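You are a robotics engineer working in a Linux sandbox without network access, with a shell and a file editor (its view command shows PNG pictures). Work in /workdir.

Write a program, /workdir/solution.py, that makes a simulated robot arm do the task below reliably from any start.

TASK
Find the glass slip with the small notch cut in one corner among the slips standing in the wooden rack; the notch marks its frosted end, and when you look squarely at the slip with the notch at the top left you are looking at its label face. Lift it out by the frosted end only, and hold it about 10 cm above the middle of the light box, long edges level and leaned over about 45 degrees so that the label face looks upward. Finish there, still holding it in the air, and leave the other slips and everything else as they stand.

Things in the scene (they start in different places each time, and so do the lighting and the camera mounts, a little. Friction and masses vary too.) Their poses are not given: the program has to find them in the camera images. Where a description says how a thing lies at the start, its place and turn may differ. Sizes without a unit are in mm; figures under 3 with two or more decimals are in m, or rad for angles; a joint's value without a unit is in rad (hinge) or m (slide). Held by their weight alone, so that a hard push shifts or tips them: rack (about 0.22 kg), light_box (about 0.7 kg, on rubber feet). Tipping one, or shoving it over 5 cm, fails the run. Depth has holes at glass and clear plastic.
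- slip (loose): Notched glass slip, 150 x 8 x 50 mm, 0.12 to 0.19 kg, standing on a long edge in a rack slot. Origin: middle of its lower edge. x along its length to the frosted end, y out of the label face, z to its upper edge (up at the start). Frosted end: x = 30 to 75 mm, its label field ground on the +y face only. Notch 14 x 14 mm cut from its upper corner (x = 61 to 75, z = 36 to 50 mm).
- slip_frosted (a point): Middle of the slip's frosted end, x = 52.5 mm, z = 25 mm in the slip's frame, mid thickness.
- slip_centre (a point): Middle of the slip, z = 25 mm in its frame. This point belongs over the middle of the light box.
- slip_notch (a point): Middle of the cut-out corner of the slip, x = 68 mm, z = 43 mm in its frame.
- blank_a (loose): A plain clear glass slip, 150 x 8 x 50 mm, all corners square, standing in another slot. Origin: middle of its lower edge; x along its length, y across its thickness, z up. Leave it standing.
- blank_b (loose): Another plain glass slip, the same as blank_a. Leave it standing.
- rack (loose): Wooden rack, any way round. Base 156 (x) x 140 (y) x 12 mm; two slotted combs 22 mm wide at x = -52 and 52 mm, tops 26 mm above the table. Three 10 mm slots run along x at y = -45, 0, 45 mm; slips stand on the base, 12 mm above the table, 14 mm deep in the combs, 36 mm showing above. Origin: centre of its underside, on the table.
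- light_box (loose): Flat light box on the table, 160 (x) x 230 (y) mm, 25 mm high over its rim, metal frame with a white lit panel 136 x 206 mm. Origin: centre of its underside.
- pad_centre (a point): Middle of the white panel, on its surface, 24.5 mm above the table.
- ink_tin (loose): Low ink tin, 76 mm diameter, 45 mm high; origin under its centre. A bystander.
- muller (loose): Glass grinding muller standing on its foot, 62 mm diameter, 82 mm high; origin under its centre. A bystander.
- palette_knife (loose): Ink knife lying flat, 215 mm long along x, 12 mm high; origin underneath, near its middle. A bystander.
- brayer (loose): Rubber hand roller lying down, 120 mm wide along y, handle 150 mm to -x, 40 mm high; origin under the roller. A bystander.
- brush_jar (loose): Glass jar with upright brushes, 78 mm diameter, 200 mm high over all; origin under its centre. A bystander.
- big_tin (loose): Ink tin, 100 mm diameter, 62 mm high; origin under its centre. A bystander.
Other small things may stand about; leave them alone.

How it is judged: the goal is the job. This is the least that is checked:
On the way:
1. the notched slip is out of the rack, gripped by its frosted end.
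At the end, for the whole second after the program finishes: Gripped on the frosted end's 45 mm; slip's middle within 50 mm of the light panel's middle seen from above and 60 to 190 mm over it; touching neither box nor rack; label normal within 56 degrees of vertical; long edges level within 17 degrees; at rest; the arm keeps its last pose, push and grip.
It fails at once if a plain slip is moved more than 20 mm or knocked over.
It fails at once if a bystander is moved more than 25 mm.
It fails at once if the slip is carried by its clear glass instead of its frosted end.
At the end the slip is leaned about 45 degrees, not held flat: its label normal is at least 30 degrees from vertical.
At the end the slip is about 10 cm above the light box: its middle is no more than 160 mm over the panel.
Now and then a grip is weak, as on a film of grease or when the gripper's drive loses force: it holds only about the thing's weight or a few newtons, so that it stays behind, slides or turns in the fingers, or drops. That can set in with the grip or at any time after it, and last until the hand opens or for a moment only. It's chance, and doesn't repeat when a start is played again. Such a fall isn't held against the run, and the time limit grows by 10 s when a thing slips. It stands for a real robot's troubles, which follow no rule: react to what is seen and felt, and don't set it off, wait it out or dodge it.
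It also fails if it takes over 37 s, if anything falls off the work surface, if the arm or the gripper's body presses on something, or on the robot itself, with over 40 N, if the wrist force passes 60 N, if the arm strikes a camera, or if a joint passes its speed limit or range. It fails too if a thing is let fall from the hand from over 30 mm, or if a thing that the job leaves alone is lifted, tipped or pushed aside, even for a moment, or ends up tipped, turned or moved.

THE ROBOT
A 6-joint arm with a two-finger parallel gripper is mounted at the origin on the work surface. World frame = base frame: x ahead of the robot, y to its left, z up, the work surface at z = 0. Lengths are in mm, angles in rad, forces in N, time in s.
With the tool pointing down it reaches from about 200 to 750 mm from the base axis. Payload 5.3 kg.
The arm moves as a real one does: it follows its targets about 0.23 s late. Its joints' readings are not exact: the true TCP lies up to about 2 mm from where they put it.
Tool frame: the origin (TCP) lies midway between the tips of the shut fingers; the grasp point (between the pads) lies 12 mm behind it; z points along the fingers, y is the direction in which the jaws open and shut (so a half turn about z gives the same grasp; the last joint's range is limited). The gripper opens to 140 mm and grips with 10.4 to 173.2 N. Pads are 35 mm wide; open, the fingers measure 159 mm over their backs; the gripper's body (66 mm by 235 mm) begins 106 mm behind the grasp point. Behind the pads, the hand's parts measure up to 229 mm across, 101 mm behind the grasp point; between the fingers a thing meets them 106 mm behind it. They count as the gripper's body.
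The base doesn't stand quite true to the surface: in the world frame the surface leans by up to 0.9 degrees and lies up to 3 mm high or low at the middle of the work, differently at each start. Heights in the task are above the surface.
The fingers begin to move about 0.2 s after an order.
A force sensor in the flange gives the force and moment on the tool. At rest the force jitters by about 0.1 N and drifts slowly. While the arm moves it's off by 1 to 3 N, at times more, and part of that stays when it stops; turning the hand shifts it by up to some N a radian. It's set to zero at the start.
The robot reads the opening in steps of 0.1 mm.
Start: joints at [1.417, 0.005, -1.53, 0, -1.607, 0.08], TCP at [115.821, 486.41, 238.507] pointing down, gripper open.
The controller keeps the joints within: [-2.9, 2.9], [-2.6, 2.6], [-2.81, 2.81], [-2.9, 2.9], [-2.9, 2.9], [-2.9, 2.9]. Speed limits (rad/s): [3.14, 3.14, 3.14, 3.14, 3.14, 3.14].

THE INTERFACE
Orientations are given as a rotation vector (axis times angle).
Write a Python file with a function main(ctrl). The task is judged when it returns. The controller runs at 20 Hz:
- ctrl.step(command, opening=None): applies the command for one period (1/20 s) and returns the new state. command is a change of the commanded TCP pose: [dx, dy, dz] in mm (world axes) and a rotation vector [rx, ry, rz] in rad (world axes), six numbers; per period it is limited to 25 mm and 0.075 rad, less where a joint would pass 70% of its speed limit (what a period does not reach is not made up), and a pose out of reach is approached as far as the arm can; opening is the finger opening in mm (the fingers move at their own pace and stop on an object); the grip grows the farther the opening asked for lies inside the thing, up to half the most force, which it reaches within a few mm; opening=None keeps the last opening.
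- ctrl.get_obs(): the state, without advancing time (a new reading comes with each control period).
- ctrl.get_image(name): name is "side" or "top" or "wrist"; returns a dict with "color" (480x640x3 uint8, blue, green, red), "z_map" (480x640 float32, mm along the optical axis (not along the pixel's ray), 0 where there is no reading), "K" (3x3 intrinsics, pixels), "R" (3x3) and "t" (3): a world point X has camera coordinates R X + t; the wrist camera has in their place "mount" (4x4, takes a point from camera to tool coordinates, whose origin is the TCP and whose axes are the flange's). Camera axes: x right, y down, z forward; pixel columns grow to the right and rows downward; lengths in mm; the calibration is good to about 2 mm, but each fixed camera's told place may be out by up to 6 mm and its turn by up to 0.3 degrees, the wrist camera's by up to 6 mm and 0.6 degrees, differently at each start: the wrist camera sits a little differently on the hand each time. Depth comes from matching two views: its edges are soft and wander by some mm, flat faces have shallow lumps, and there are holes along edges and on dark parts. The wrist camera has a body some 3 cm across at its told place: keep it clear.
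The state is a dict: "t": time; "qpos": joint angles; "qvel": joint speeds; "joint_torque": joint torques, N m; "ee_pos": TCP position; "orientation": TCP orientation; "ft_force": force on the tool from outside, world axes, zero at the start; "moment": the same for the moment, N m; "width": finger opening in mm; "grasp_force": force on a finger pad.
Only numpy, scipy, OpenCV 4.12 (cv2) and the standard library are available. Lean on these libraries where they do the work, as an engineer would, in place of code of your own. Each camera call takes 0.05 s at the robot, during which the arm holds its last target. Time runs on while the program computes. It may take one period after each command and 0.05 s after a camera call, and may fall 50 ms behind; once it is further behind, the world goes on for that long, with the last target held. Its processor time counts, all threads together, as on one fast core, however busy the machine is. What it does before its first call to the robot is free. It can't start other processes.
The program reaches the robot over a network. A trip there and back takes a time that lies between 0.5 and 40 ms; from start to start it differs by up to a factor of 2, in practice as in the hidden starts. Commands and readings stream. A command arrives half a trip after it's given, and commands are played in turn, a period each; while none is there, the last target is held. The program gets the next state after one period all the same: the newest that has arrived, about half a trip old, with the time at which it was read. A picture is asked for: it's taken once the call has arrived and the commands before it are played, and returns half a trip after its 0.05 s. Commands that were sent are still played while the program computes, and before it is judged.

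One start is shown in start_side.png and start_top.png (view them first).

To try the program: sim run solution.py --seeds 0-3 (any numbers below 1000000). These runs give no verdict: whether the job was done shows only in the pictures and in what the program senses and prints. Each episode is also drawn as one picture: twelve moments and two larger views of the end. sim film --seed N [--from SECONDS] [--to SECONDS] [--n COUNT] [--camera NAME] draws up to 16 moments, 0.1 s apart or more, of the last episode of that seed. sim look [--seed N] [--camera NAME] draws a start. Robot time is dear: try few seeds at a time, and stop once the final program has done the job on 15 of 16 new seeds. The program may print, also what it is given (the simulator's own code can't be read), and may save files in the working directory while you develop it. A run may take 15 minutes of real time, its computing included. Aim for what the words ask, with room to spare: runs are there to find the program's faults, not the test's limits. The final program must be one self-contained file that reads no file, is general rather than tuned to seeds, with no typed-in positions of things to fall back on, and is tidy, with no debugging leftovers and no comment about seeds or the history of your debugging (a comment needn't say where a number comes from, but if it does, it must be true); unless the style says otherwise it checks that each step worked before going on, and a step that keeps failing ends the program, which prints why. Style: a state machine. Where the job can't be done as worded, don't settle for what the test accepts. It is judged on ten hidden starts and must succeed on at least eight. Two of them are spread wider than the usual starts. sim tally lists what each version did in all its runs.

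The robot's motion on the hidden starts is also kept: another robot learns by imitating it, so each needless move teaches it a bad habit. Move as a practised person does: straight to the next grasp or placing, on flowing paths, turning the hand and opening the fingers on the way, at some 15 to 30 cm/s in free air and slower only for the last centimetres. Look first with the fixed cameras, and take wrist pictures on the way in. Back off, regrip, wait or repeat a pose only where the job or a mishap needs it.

View /workdir/start_side.png

View /workdir/start_top.png

```bash
cd /workdir; ls -la; sim --help; sim run --help; sim look --help; sim film --help; nproc; python3 -V
```

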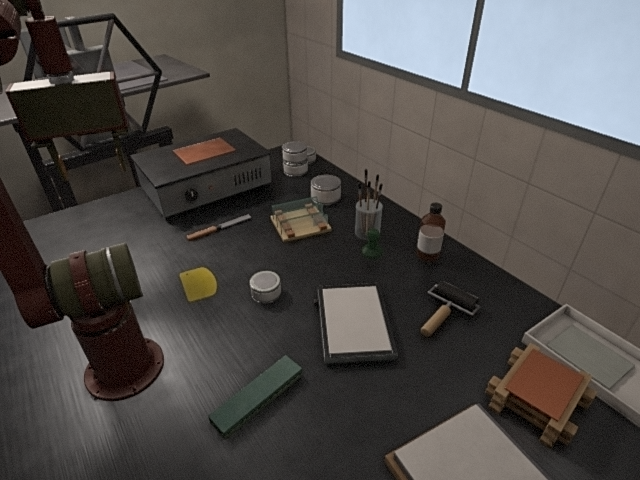

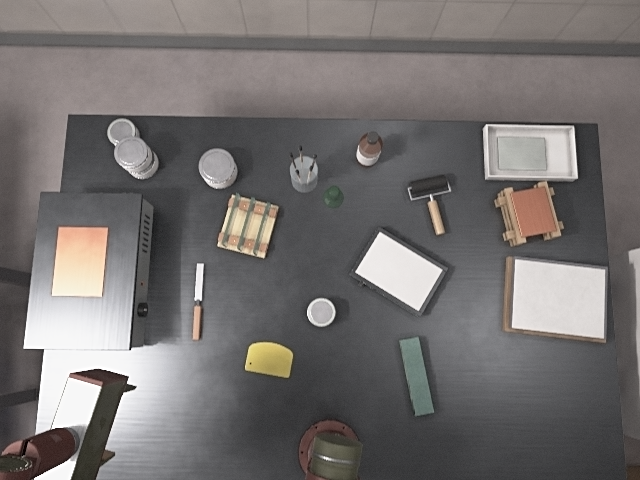

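```text
total 828
drwxr-xr-x  3 agent agent   4096 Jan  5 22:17 .
drwxr-xr-x 23 root  root    4096 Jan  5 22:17 ..
drwxr-xr-x  2 agent agent   4096 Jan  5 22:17 pics
-rw-r--r--  1 agent agent 450856 Jan  1  1970 start_side.png
-rw-r--r--  1 agent agent 379920 Jan  1  1970 start_top.png
usage: sim [-h] {run,look,film,tally} ...

positional arguments:
  {run,look,film,tally}

options:
  -h, --help            show this help message and exit
usage: sim run [-h] [--seeds SEEDS] [--film] program

positional arguments:
  program

options:
  -h, --help     show this help message and exit
  --seeds SEEDS
  --film
usage: sim look [-h] [--seed SEED] [--camera CAMERA]

options:
  -h, --help       show this help message and exit
  --seed SEED
  --camera CAMERA
usage: sim film [-h] [--seed SEED] [--from START] [--to STOP] [--n N]
                [--camera CAMERA]

options:
  -h, --help       show this help message and exit
  --seed SEED
  --from START
  --to STOP
  --n N
  --camera CAMERA
4
Python 3.13.15
```

```bash
cd /workdir; for s in 1 2 3 4 5 6; do sim look --seed $s --camera top; done; sim look --seed 1 --camera wrist; ls pics; sim tally
```

```text
picture: /workdir/pics/look_1.png
picture: /workdir/pics/look_2.png
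picture: /workdir/pics/look_3.png
picture: /workdir/pics/look_4.png
picture: /workdir/pics/look_5.png
picture: /workdir/pics/look_6.png
picture: /workdir/pics/look_7.png
look_1.png
look_2.png
look_3.png
look_4.png
look_5.png
look_6.png
look_7.png
no runs yet
```

```bash
cd /workdir; python3 -c "
import cv2,numpy as np
I=[cv2.imread(f'pics/look_{i}.png') for i in range(1,7)]
print(I[0].shape)
cv2.imwrite('m.png',np.vstack([np.hstack(I[:3]),np.hstack(I[3:])]))"
```

View /workdir/m.png

View /workdir/pics/look_7.png

```text
(480, 640, 3)
```

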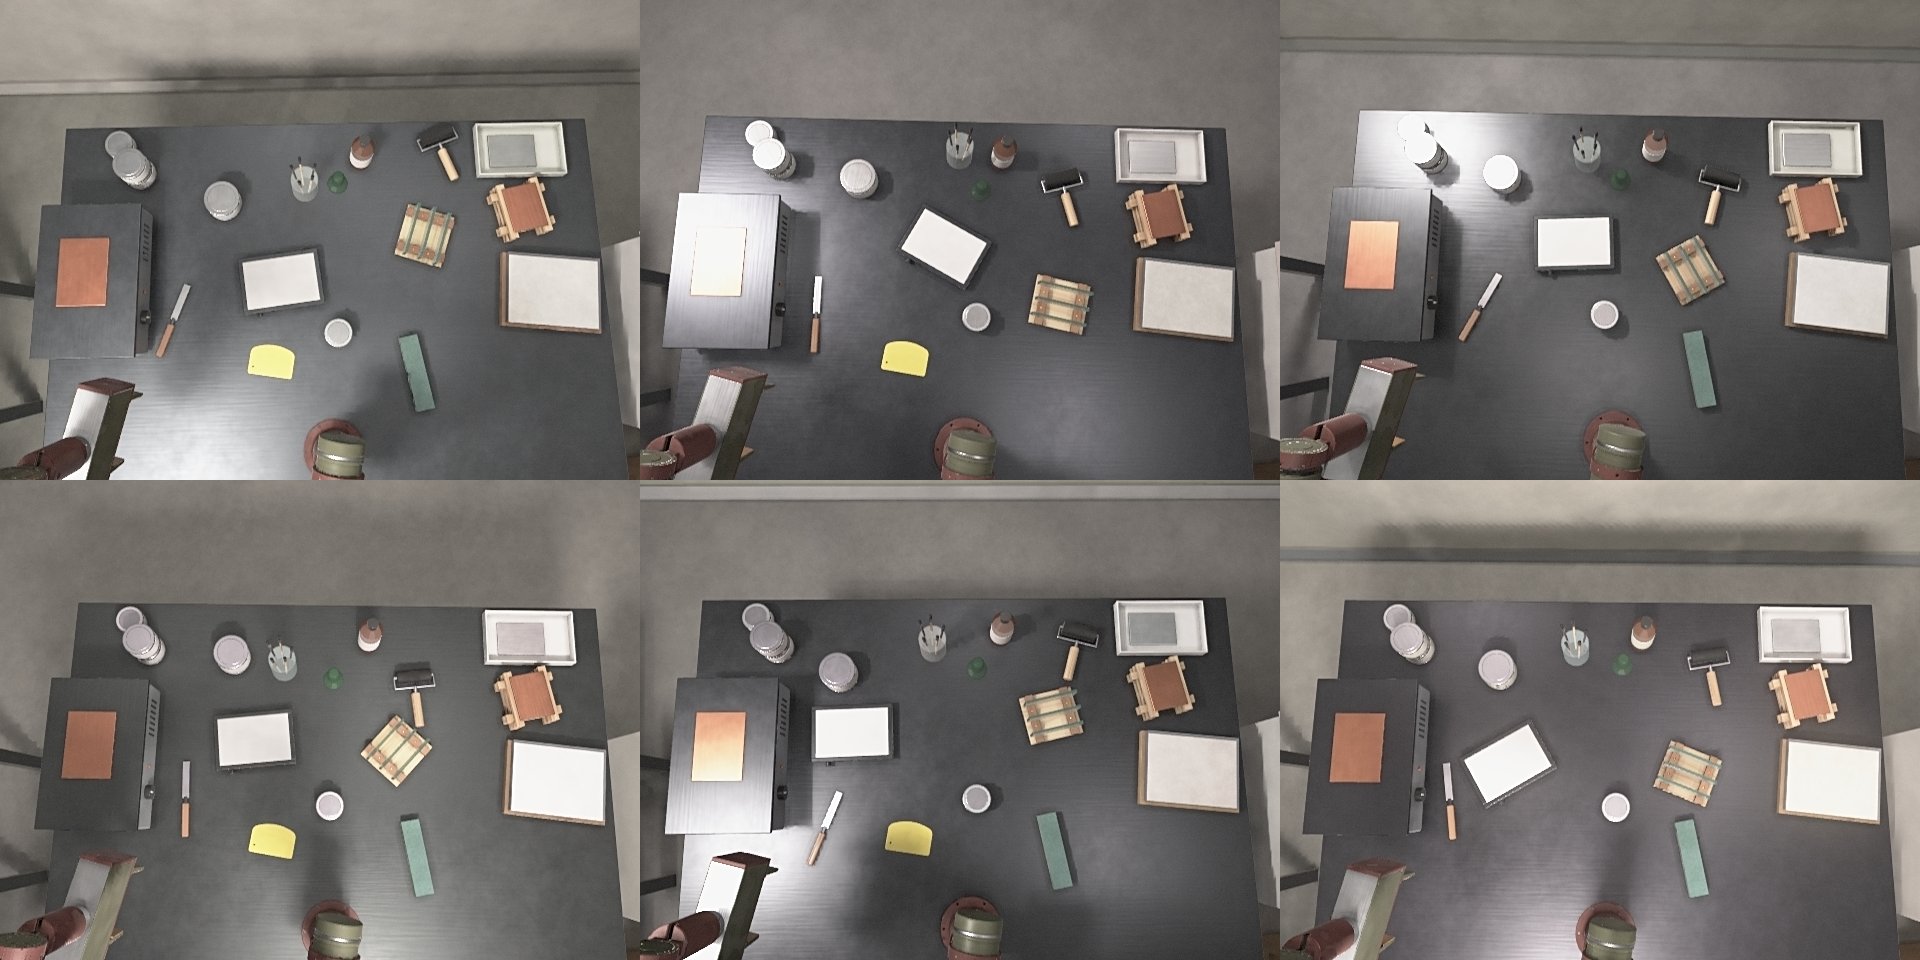

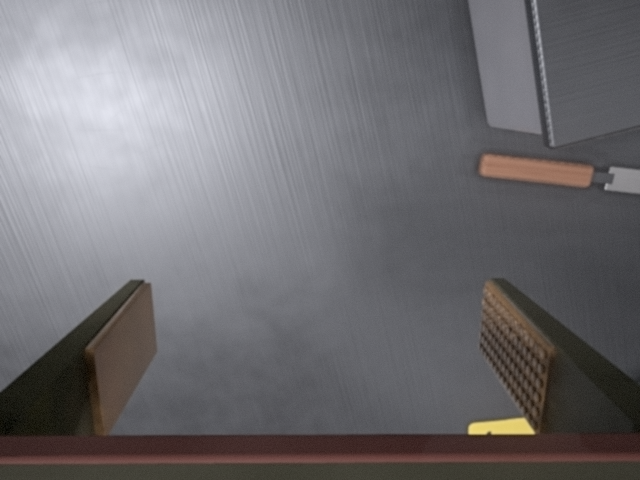

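```bash
cd /workdir; mkdir -p d; cat > cap.py <<'E'
import numpy as np, pickle, time, os
def main(ctrl):
    o=ctrl.get_obs()
    D={n:ctrl.get_image(n) for n in ("top","side","wrist")}
    D['obs']=o
    fn='/workdir/d/start_%d.pkl'%int(abs(D['top']['t'][0])*1000)
    pickle.dump(D,open(fn,'wb'))
    print(fn)
E
sim run cap.py --seeds 0-7; python3 -c "
import pickle,glob,numpy as np
np.set_printoptions(precision=3,suppress=True)
for f in sorted(glob.glob('d/start*'))[:2]:
  D=pickle.load(open(f,'rb'));print(D['obs'])
  for n in ('top','side','wrist'):
    print(n,{k:v for k,v in D[n].items() if k not in('color','z_map')})
    if n!='wrist':print(-D[n]['R'].T@D[n]['t'])
"
```

```text
seed 0: ran (1.47 s)
  peaks (forces smoothed over 0.04 s; joint_speed as a share of its limit): {'wrist_N': 0.04, 'joint_speed': 0.0}
  printed:
    /workdir/d/start_33826.pkl
seed 1: ran (1.47 s)
  peaks (forces smoothed over 0.04 s; joint_speed as a share of its limit): {'wrist_N': 0.04, 'joint_speed': 0.0}
  printed:
    /workdir/d/start_57046.pkl
seed 2: ran (1.47 s)
  peaks (forces smoothed over 0.04 s; joint_speed as a share of its limit): {'wrist_N': 0.08, 'joint_speed': 0.0}
  printed:
    /workdir/d/start_22402.pkl
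seed 3: ran (1.47 s)
  peaks (forces smoothed over 0.04 s; joint_speed as a share of its limit): {'wrist_N': 0.05, 'joint_speed': 0.0}
  printed:
    /workdir/d/start_42517.pkl
seed 4: ran (1.47 s)
  peaks (forces smoothed over 0.04 s; joint_speed as a share of its limit): {'wrist_N': 0.04, 'joint_speed': 0.0}
  printed:
    /workdir/d/start_42558.pkl
seed 5: ran (1.47 s)
  peaks (forces smoothed over 0.04 s; joint_speed as a share of its limit): {'wrist_N': 0.06, 'joint_speed': 0.0}
  printed:
    /workdir/d/start_41443.pkl
seed 6: ran (1.47 s)
  peaks (forces smoothed over 0.04 s; joint_speed as a share of its limit): {'wrist_N': 0.05, 'joint_speed': 0.0}
  printed:
    /workdir/d/start_19609.pkl
seed 7: ran (1.47 s)
  peaks (forces smoothed over 0.04 s; joint_speed as a share of its limit): {'wrist_N': 0.06, 'joint_speed': 0.0}
  printed:
    /workdir/d/start_37715.pkl
8 run
{'t': 0.0, 'qpos': array([ 1.417,  0.006, -1.53 ,  0.   , -1.607,  0.08 ]), 'qvel': array([-0.001,  0.002,  0.   , -0.001, -0.001,  0.   ]), 'joint_torque': array([ -0.32 , -28.601,  34.348,  -1.72 ,   0.005,   0.006]), 'ee_pos': array([115.716, 486.145, 238.041]), 'orientation': array([ 2.465,  1.947, -0.001]), 'ft_force': array([0., 0., 0.]), 'moment': array([ 0.002, -0.01 ,  0.007]), 'grasp_force': 0.0, 'width': 140.298}
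top {'K': array([[500.626,   0.   , 316.55 ],
       [  0.   , 500.626, 246.037],
       [  0.   ,   0.   ,   1.   ]]), 'R': array([[ 0.013, -1.   ,  0.001],
       [-0.989, -0.013, -0.145],
       [ 0.145,  0.001, -0.989]]), 't': array([  19.61 ,  565.402, 1376.971])}
[ 359.877   25.749 1444.278]
side {'K': array([[439.901,   0.   , 311.407],
       [  0.   , 439.901, 247.688],
       [  0.   ,   0.   ,   1.   ]]), 'R': array([[ 0.837, -0.547,  0.015],
       [-0.316, -0.505, -0.803],
       [ 0.447,  0.667, -0.596]]), 't': array([-443.193,  258.302,  939.806])}
[  32.079 -739.234  773.874]
wrist {'K': array([[519.221,   0.   , 308.718],
       [  0.   , 519.221, 240.316],
       [  0.   ,   0.   ,   1.   ]]), 'mount': array([[   0.002,   -0.962,   -0.274,   89.417],
       [   1.   ,    0.002,    0.   ,   -7.693],
       [   0.   ,   -0.274,    0.962, -208.44 ],
       [   0.   ,    0.   ,    0.   ,    1.   ]])}
{'t': 0.0, 'qpos': array([ 1.417,  0.006, -1.53 ,  0.   , -1.607,  0.08 ]), 'qvel': array([-0.001, -0.001,  0.002,  0.001,  0.   , -0.001]), 'joint_torque': array([  0.074, -33.041,  34.304,  -1.659,  -0.073,  -0.01 ]), 'ee_pos': array([115.69 , 486.163, 238.031]), 'orientation': array([ 2.465,  1.947, -0.001]), 'ft_force': array([0., 0., 0.]), 'moment': array([-0.   ,  0.002,  0.001]), 'grasp_force': 0.0, 'width': 140.298}
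top {'K': array([[500.626,   0.   , 316.55 ],
       [  0.   , 500.626, 246.037],
       [  0.   ,   0.   ,   1.   ]]), 'R': array([[ 0.014, -1.   ,  0.013],
       [-0.985, -0.016, -0.174],
       [ 0.175, -0.01 , -0.985]]), 't': array([  22.402,  563.91 , 1373.63 ])}
[ 314.94    45.519 1450.551]
side {'K': array([[439.901,   0.   , 311.407],
       [  0.   , 439.901, 247.688],
       [  0.   ,   0.   ,   1.   ]]), 'R': array([[ 0.809, -0.587,  0.006],
       [-0.354, -0.495, -0.793],
       [ 0.469,  0.64 , -0.609]]), 't': array([-445.978,  265.045,  932.99 ])}
[  17.45  -727.699  780.875]
wrist {'K': array([[519.221,   0.   , 308.718],
       [  0.   , 519.221, 240.316],
       [  0.   ,   0.   ,   1.   ]]), 'mount': array([[   0.002,   -0.962,   -0.274,   89.417],
       [   1.   ,    0.002,    0.   ,   -7.687],
       [   0.   ,   -0.274,    0.962, -208.443],
       [   0.   ,    0.   ,    0.   ,    1.   ]])}
```

```bash
cd /workdir; i=0; for n in 33826 57046 22402 42517 42558 41443 19609 37715; do mv d/start_$n.pkl d/s$i.pkl; i=$((i+1)); done
cat > v.py <<'E'
import pickle,numpy as np,cv2
rows=[]
for s in (0,2,7):
    D=pickle.load(open(f'd/s{s}.pkl','rb'))
    r=[]
    for n in ('top','side'):
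        im=D[n];K=im['K'];z=im['z_map']
        v,u=np.mgrid[:480,:640]
        P=np.stack([(u-K[0,2])/K[0,0]*z,(v-K[1,2])/K[1,1]*z,z],-1)
        W=(P-im['t'])@im['R']
        h=cv2.applyColorMap(np.clip((W[...,2]+20)*255/100,0,255).astype('u1'),cv2.COLORMAP_TURBO);h[z==0]=0
        if n=='top': r.append(im['color'])
        r.append(h)
    rows.append(np.hstack(r))
cv2.imwrite('m.png',np.vstack(rows))
E
python3 v.py
```

View /workdir/m.png

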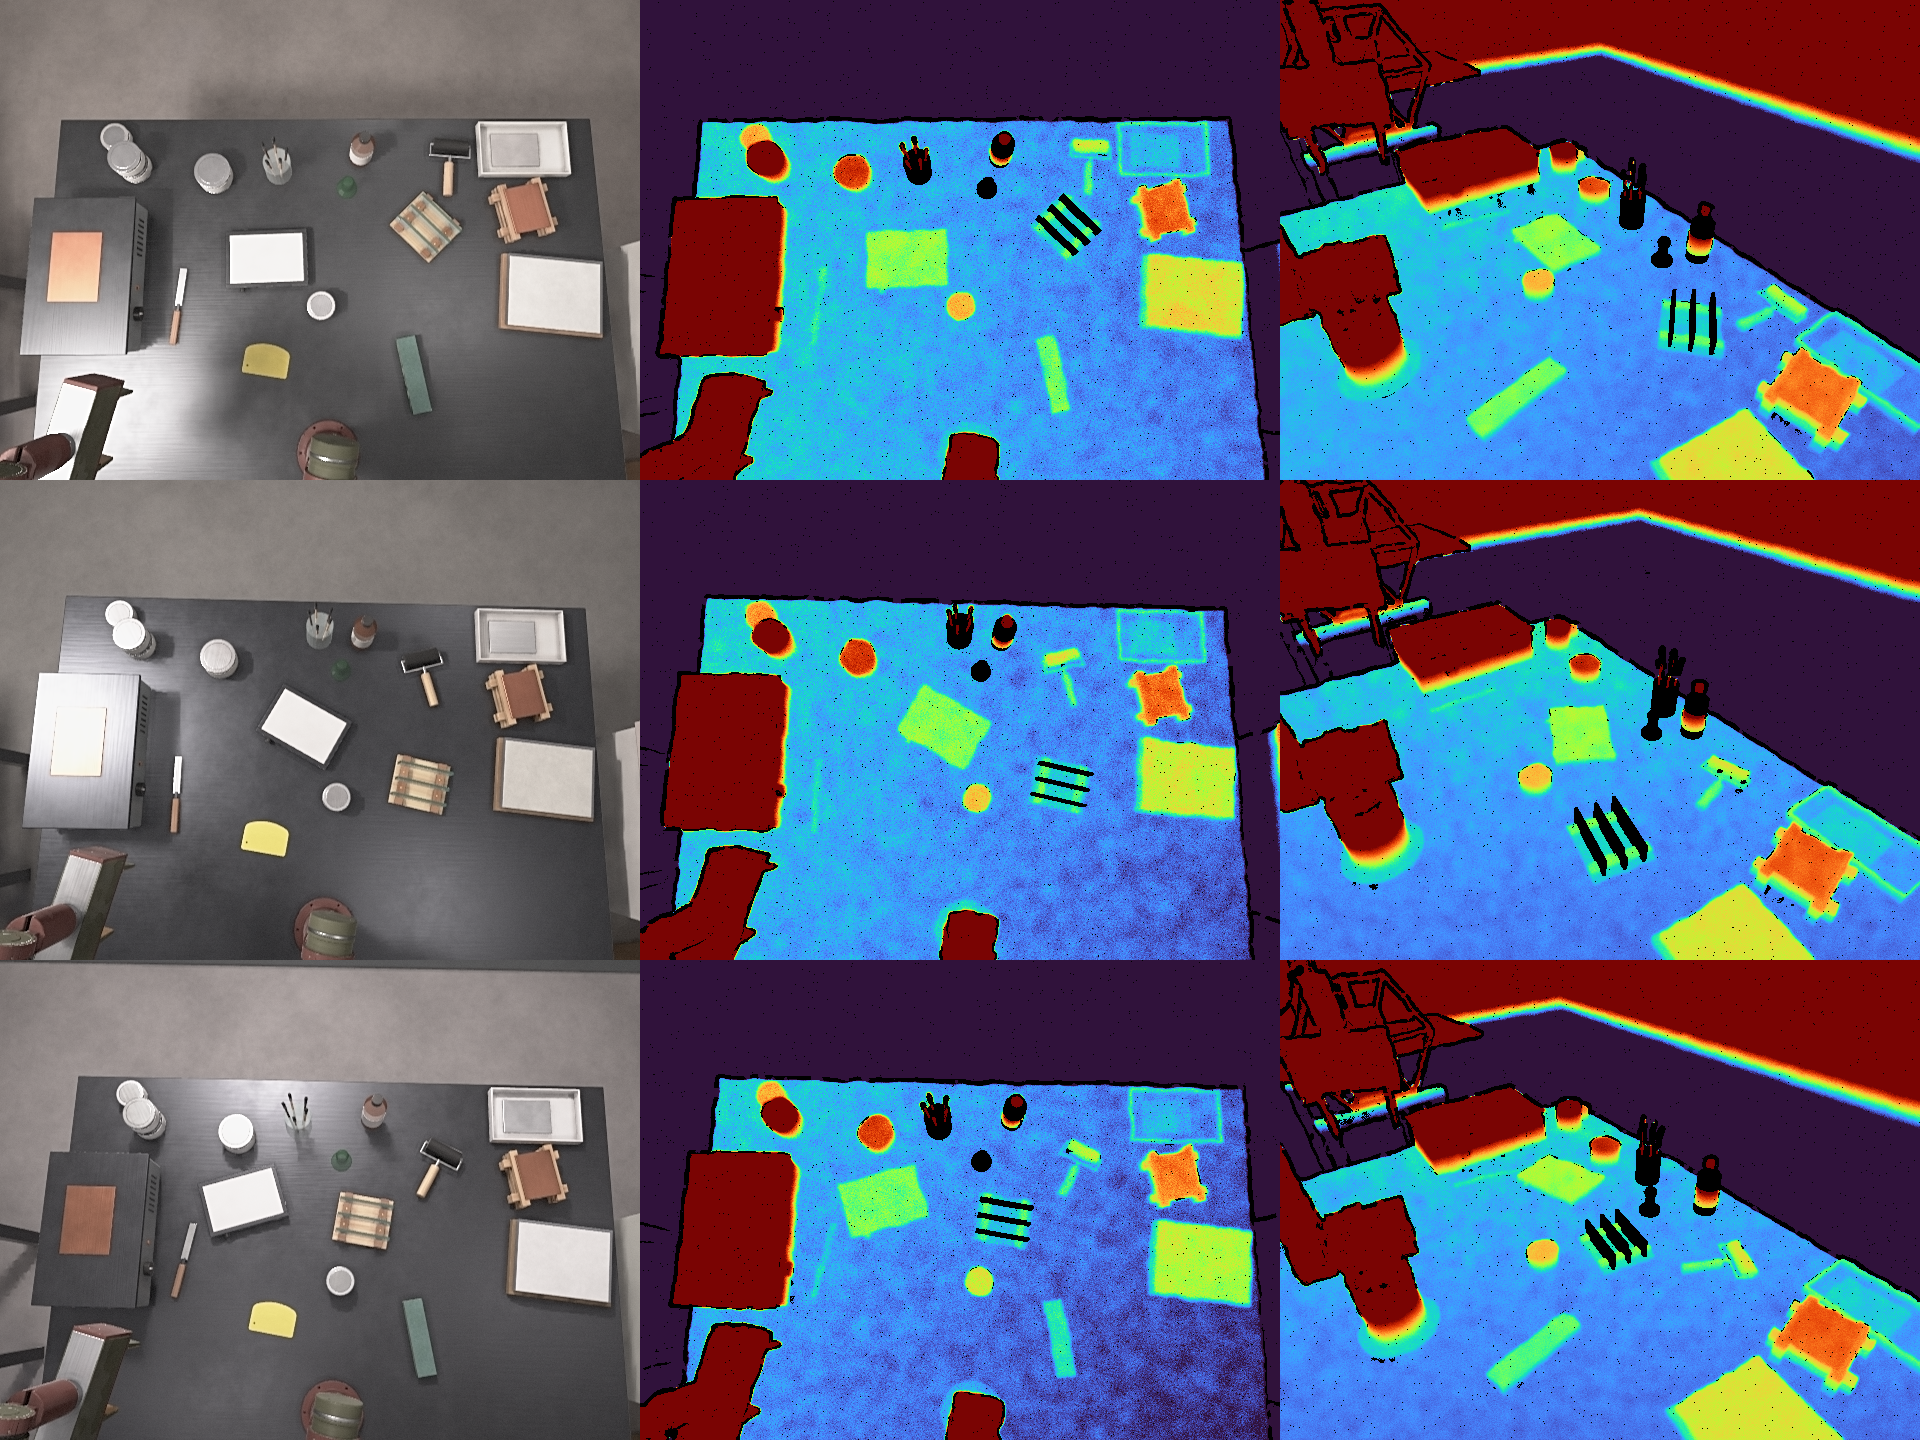

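```bash
cd /workdir; cat > v.py <<'E'
import pickle,numpy as np,cv2
rows=[]
C={0:(426,227),1:(424,235),2:(421,303),3:(410,270),4:(396,270),5:(411,235),6:(408,293),7:(363,259)}
for s in range(8):
    D=pickle.load(open(f'd/s{s}.pkl','rb'))
    im=D['top'];d=im['R'].T@np.linalg.solve(im['K'],[*C[s],1]);c=-im['R'].T@im['t'];X=c+d*(25-c[2])/d[2];print(s,X)
    r=[]
    for n in ('top','side'):
        im=D[n];p=im['K']@(im['R']@X+im['t']);u,v=(p[:2]/p[2]).astype(int)
        w=40 if n=='top' else 48
        sl=np.s_[v-w:v+w,u-w:u+w]
        r.append(cv2.resize(im['color'][sl],(240,240),interpolation=cv2.INTER_CUBIC))
        r.append(cv2.resize(np.dstack([(im['z_map'][sl]>0).astype('u1')*255]*3),(240,240),interpolation=0))
    rows.append(np.hstack(r))
cv2.imwrite('m.png',np.hstack([np.vstack(rows[:4]),np.vstack(rows[4:])]))
E
python3 v.py
```

View /workdir/m.png

```text
0 [ 616.7456399  -283.53511083   25.        ]
1 [ 586.23205804 -265.44956216   25.        ]
2 [ 408.347797   -268.35789472   25.        ]
3 [ 479.25824054 -213.02956842   25.        ]
4 [ 496.90069638 -179.84468871   25.        ]
5 [ 580.9393167  -238.93737516   25.        ]
6 [ 436.6138683  -233.38058046   25.        ]
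7 [526.17509595 -79.08228751  25.        ]
```

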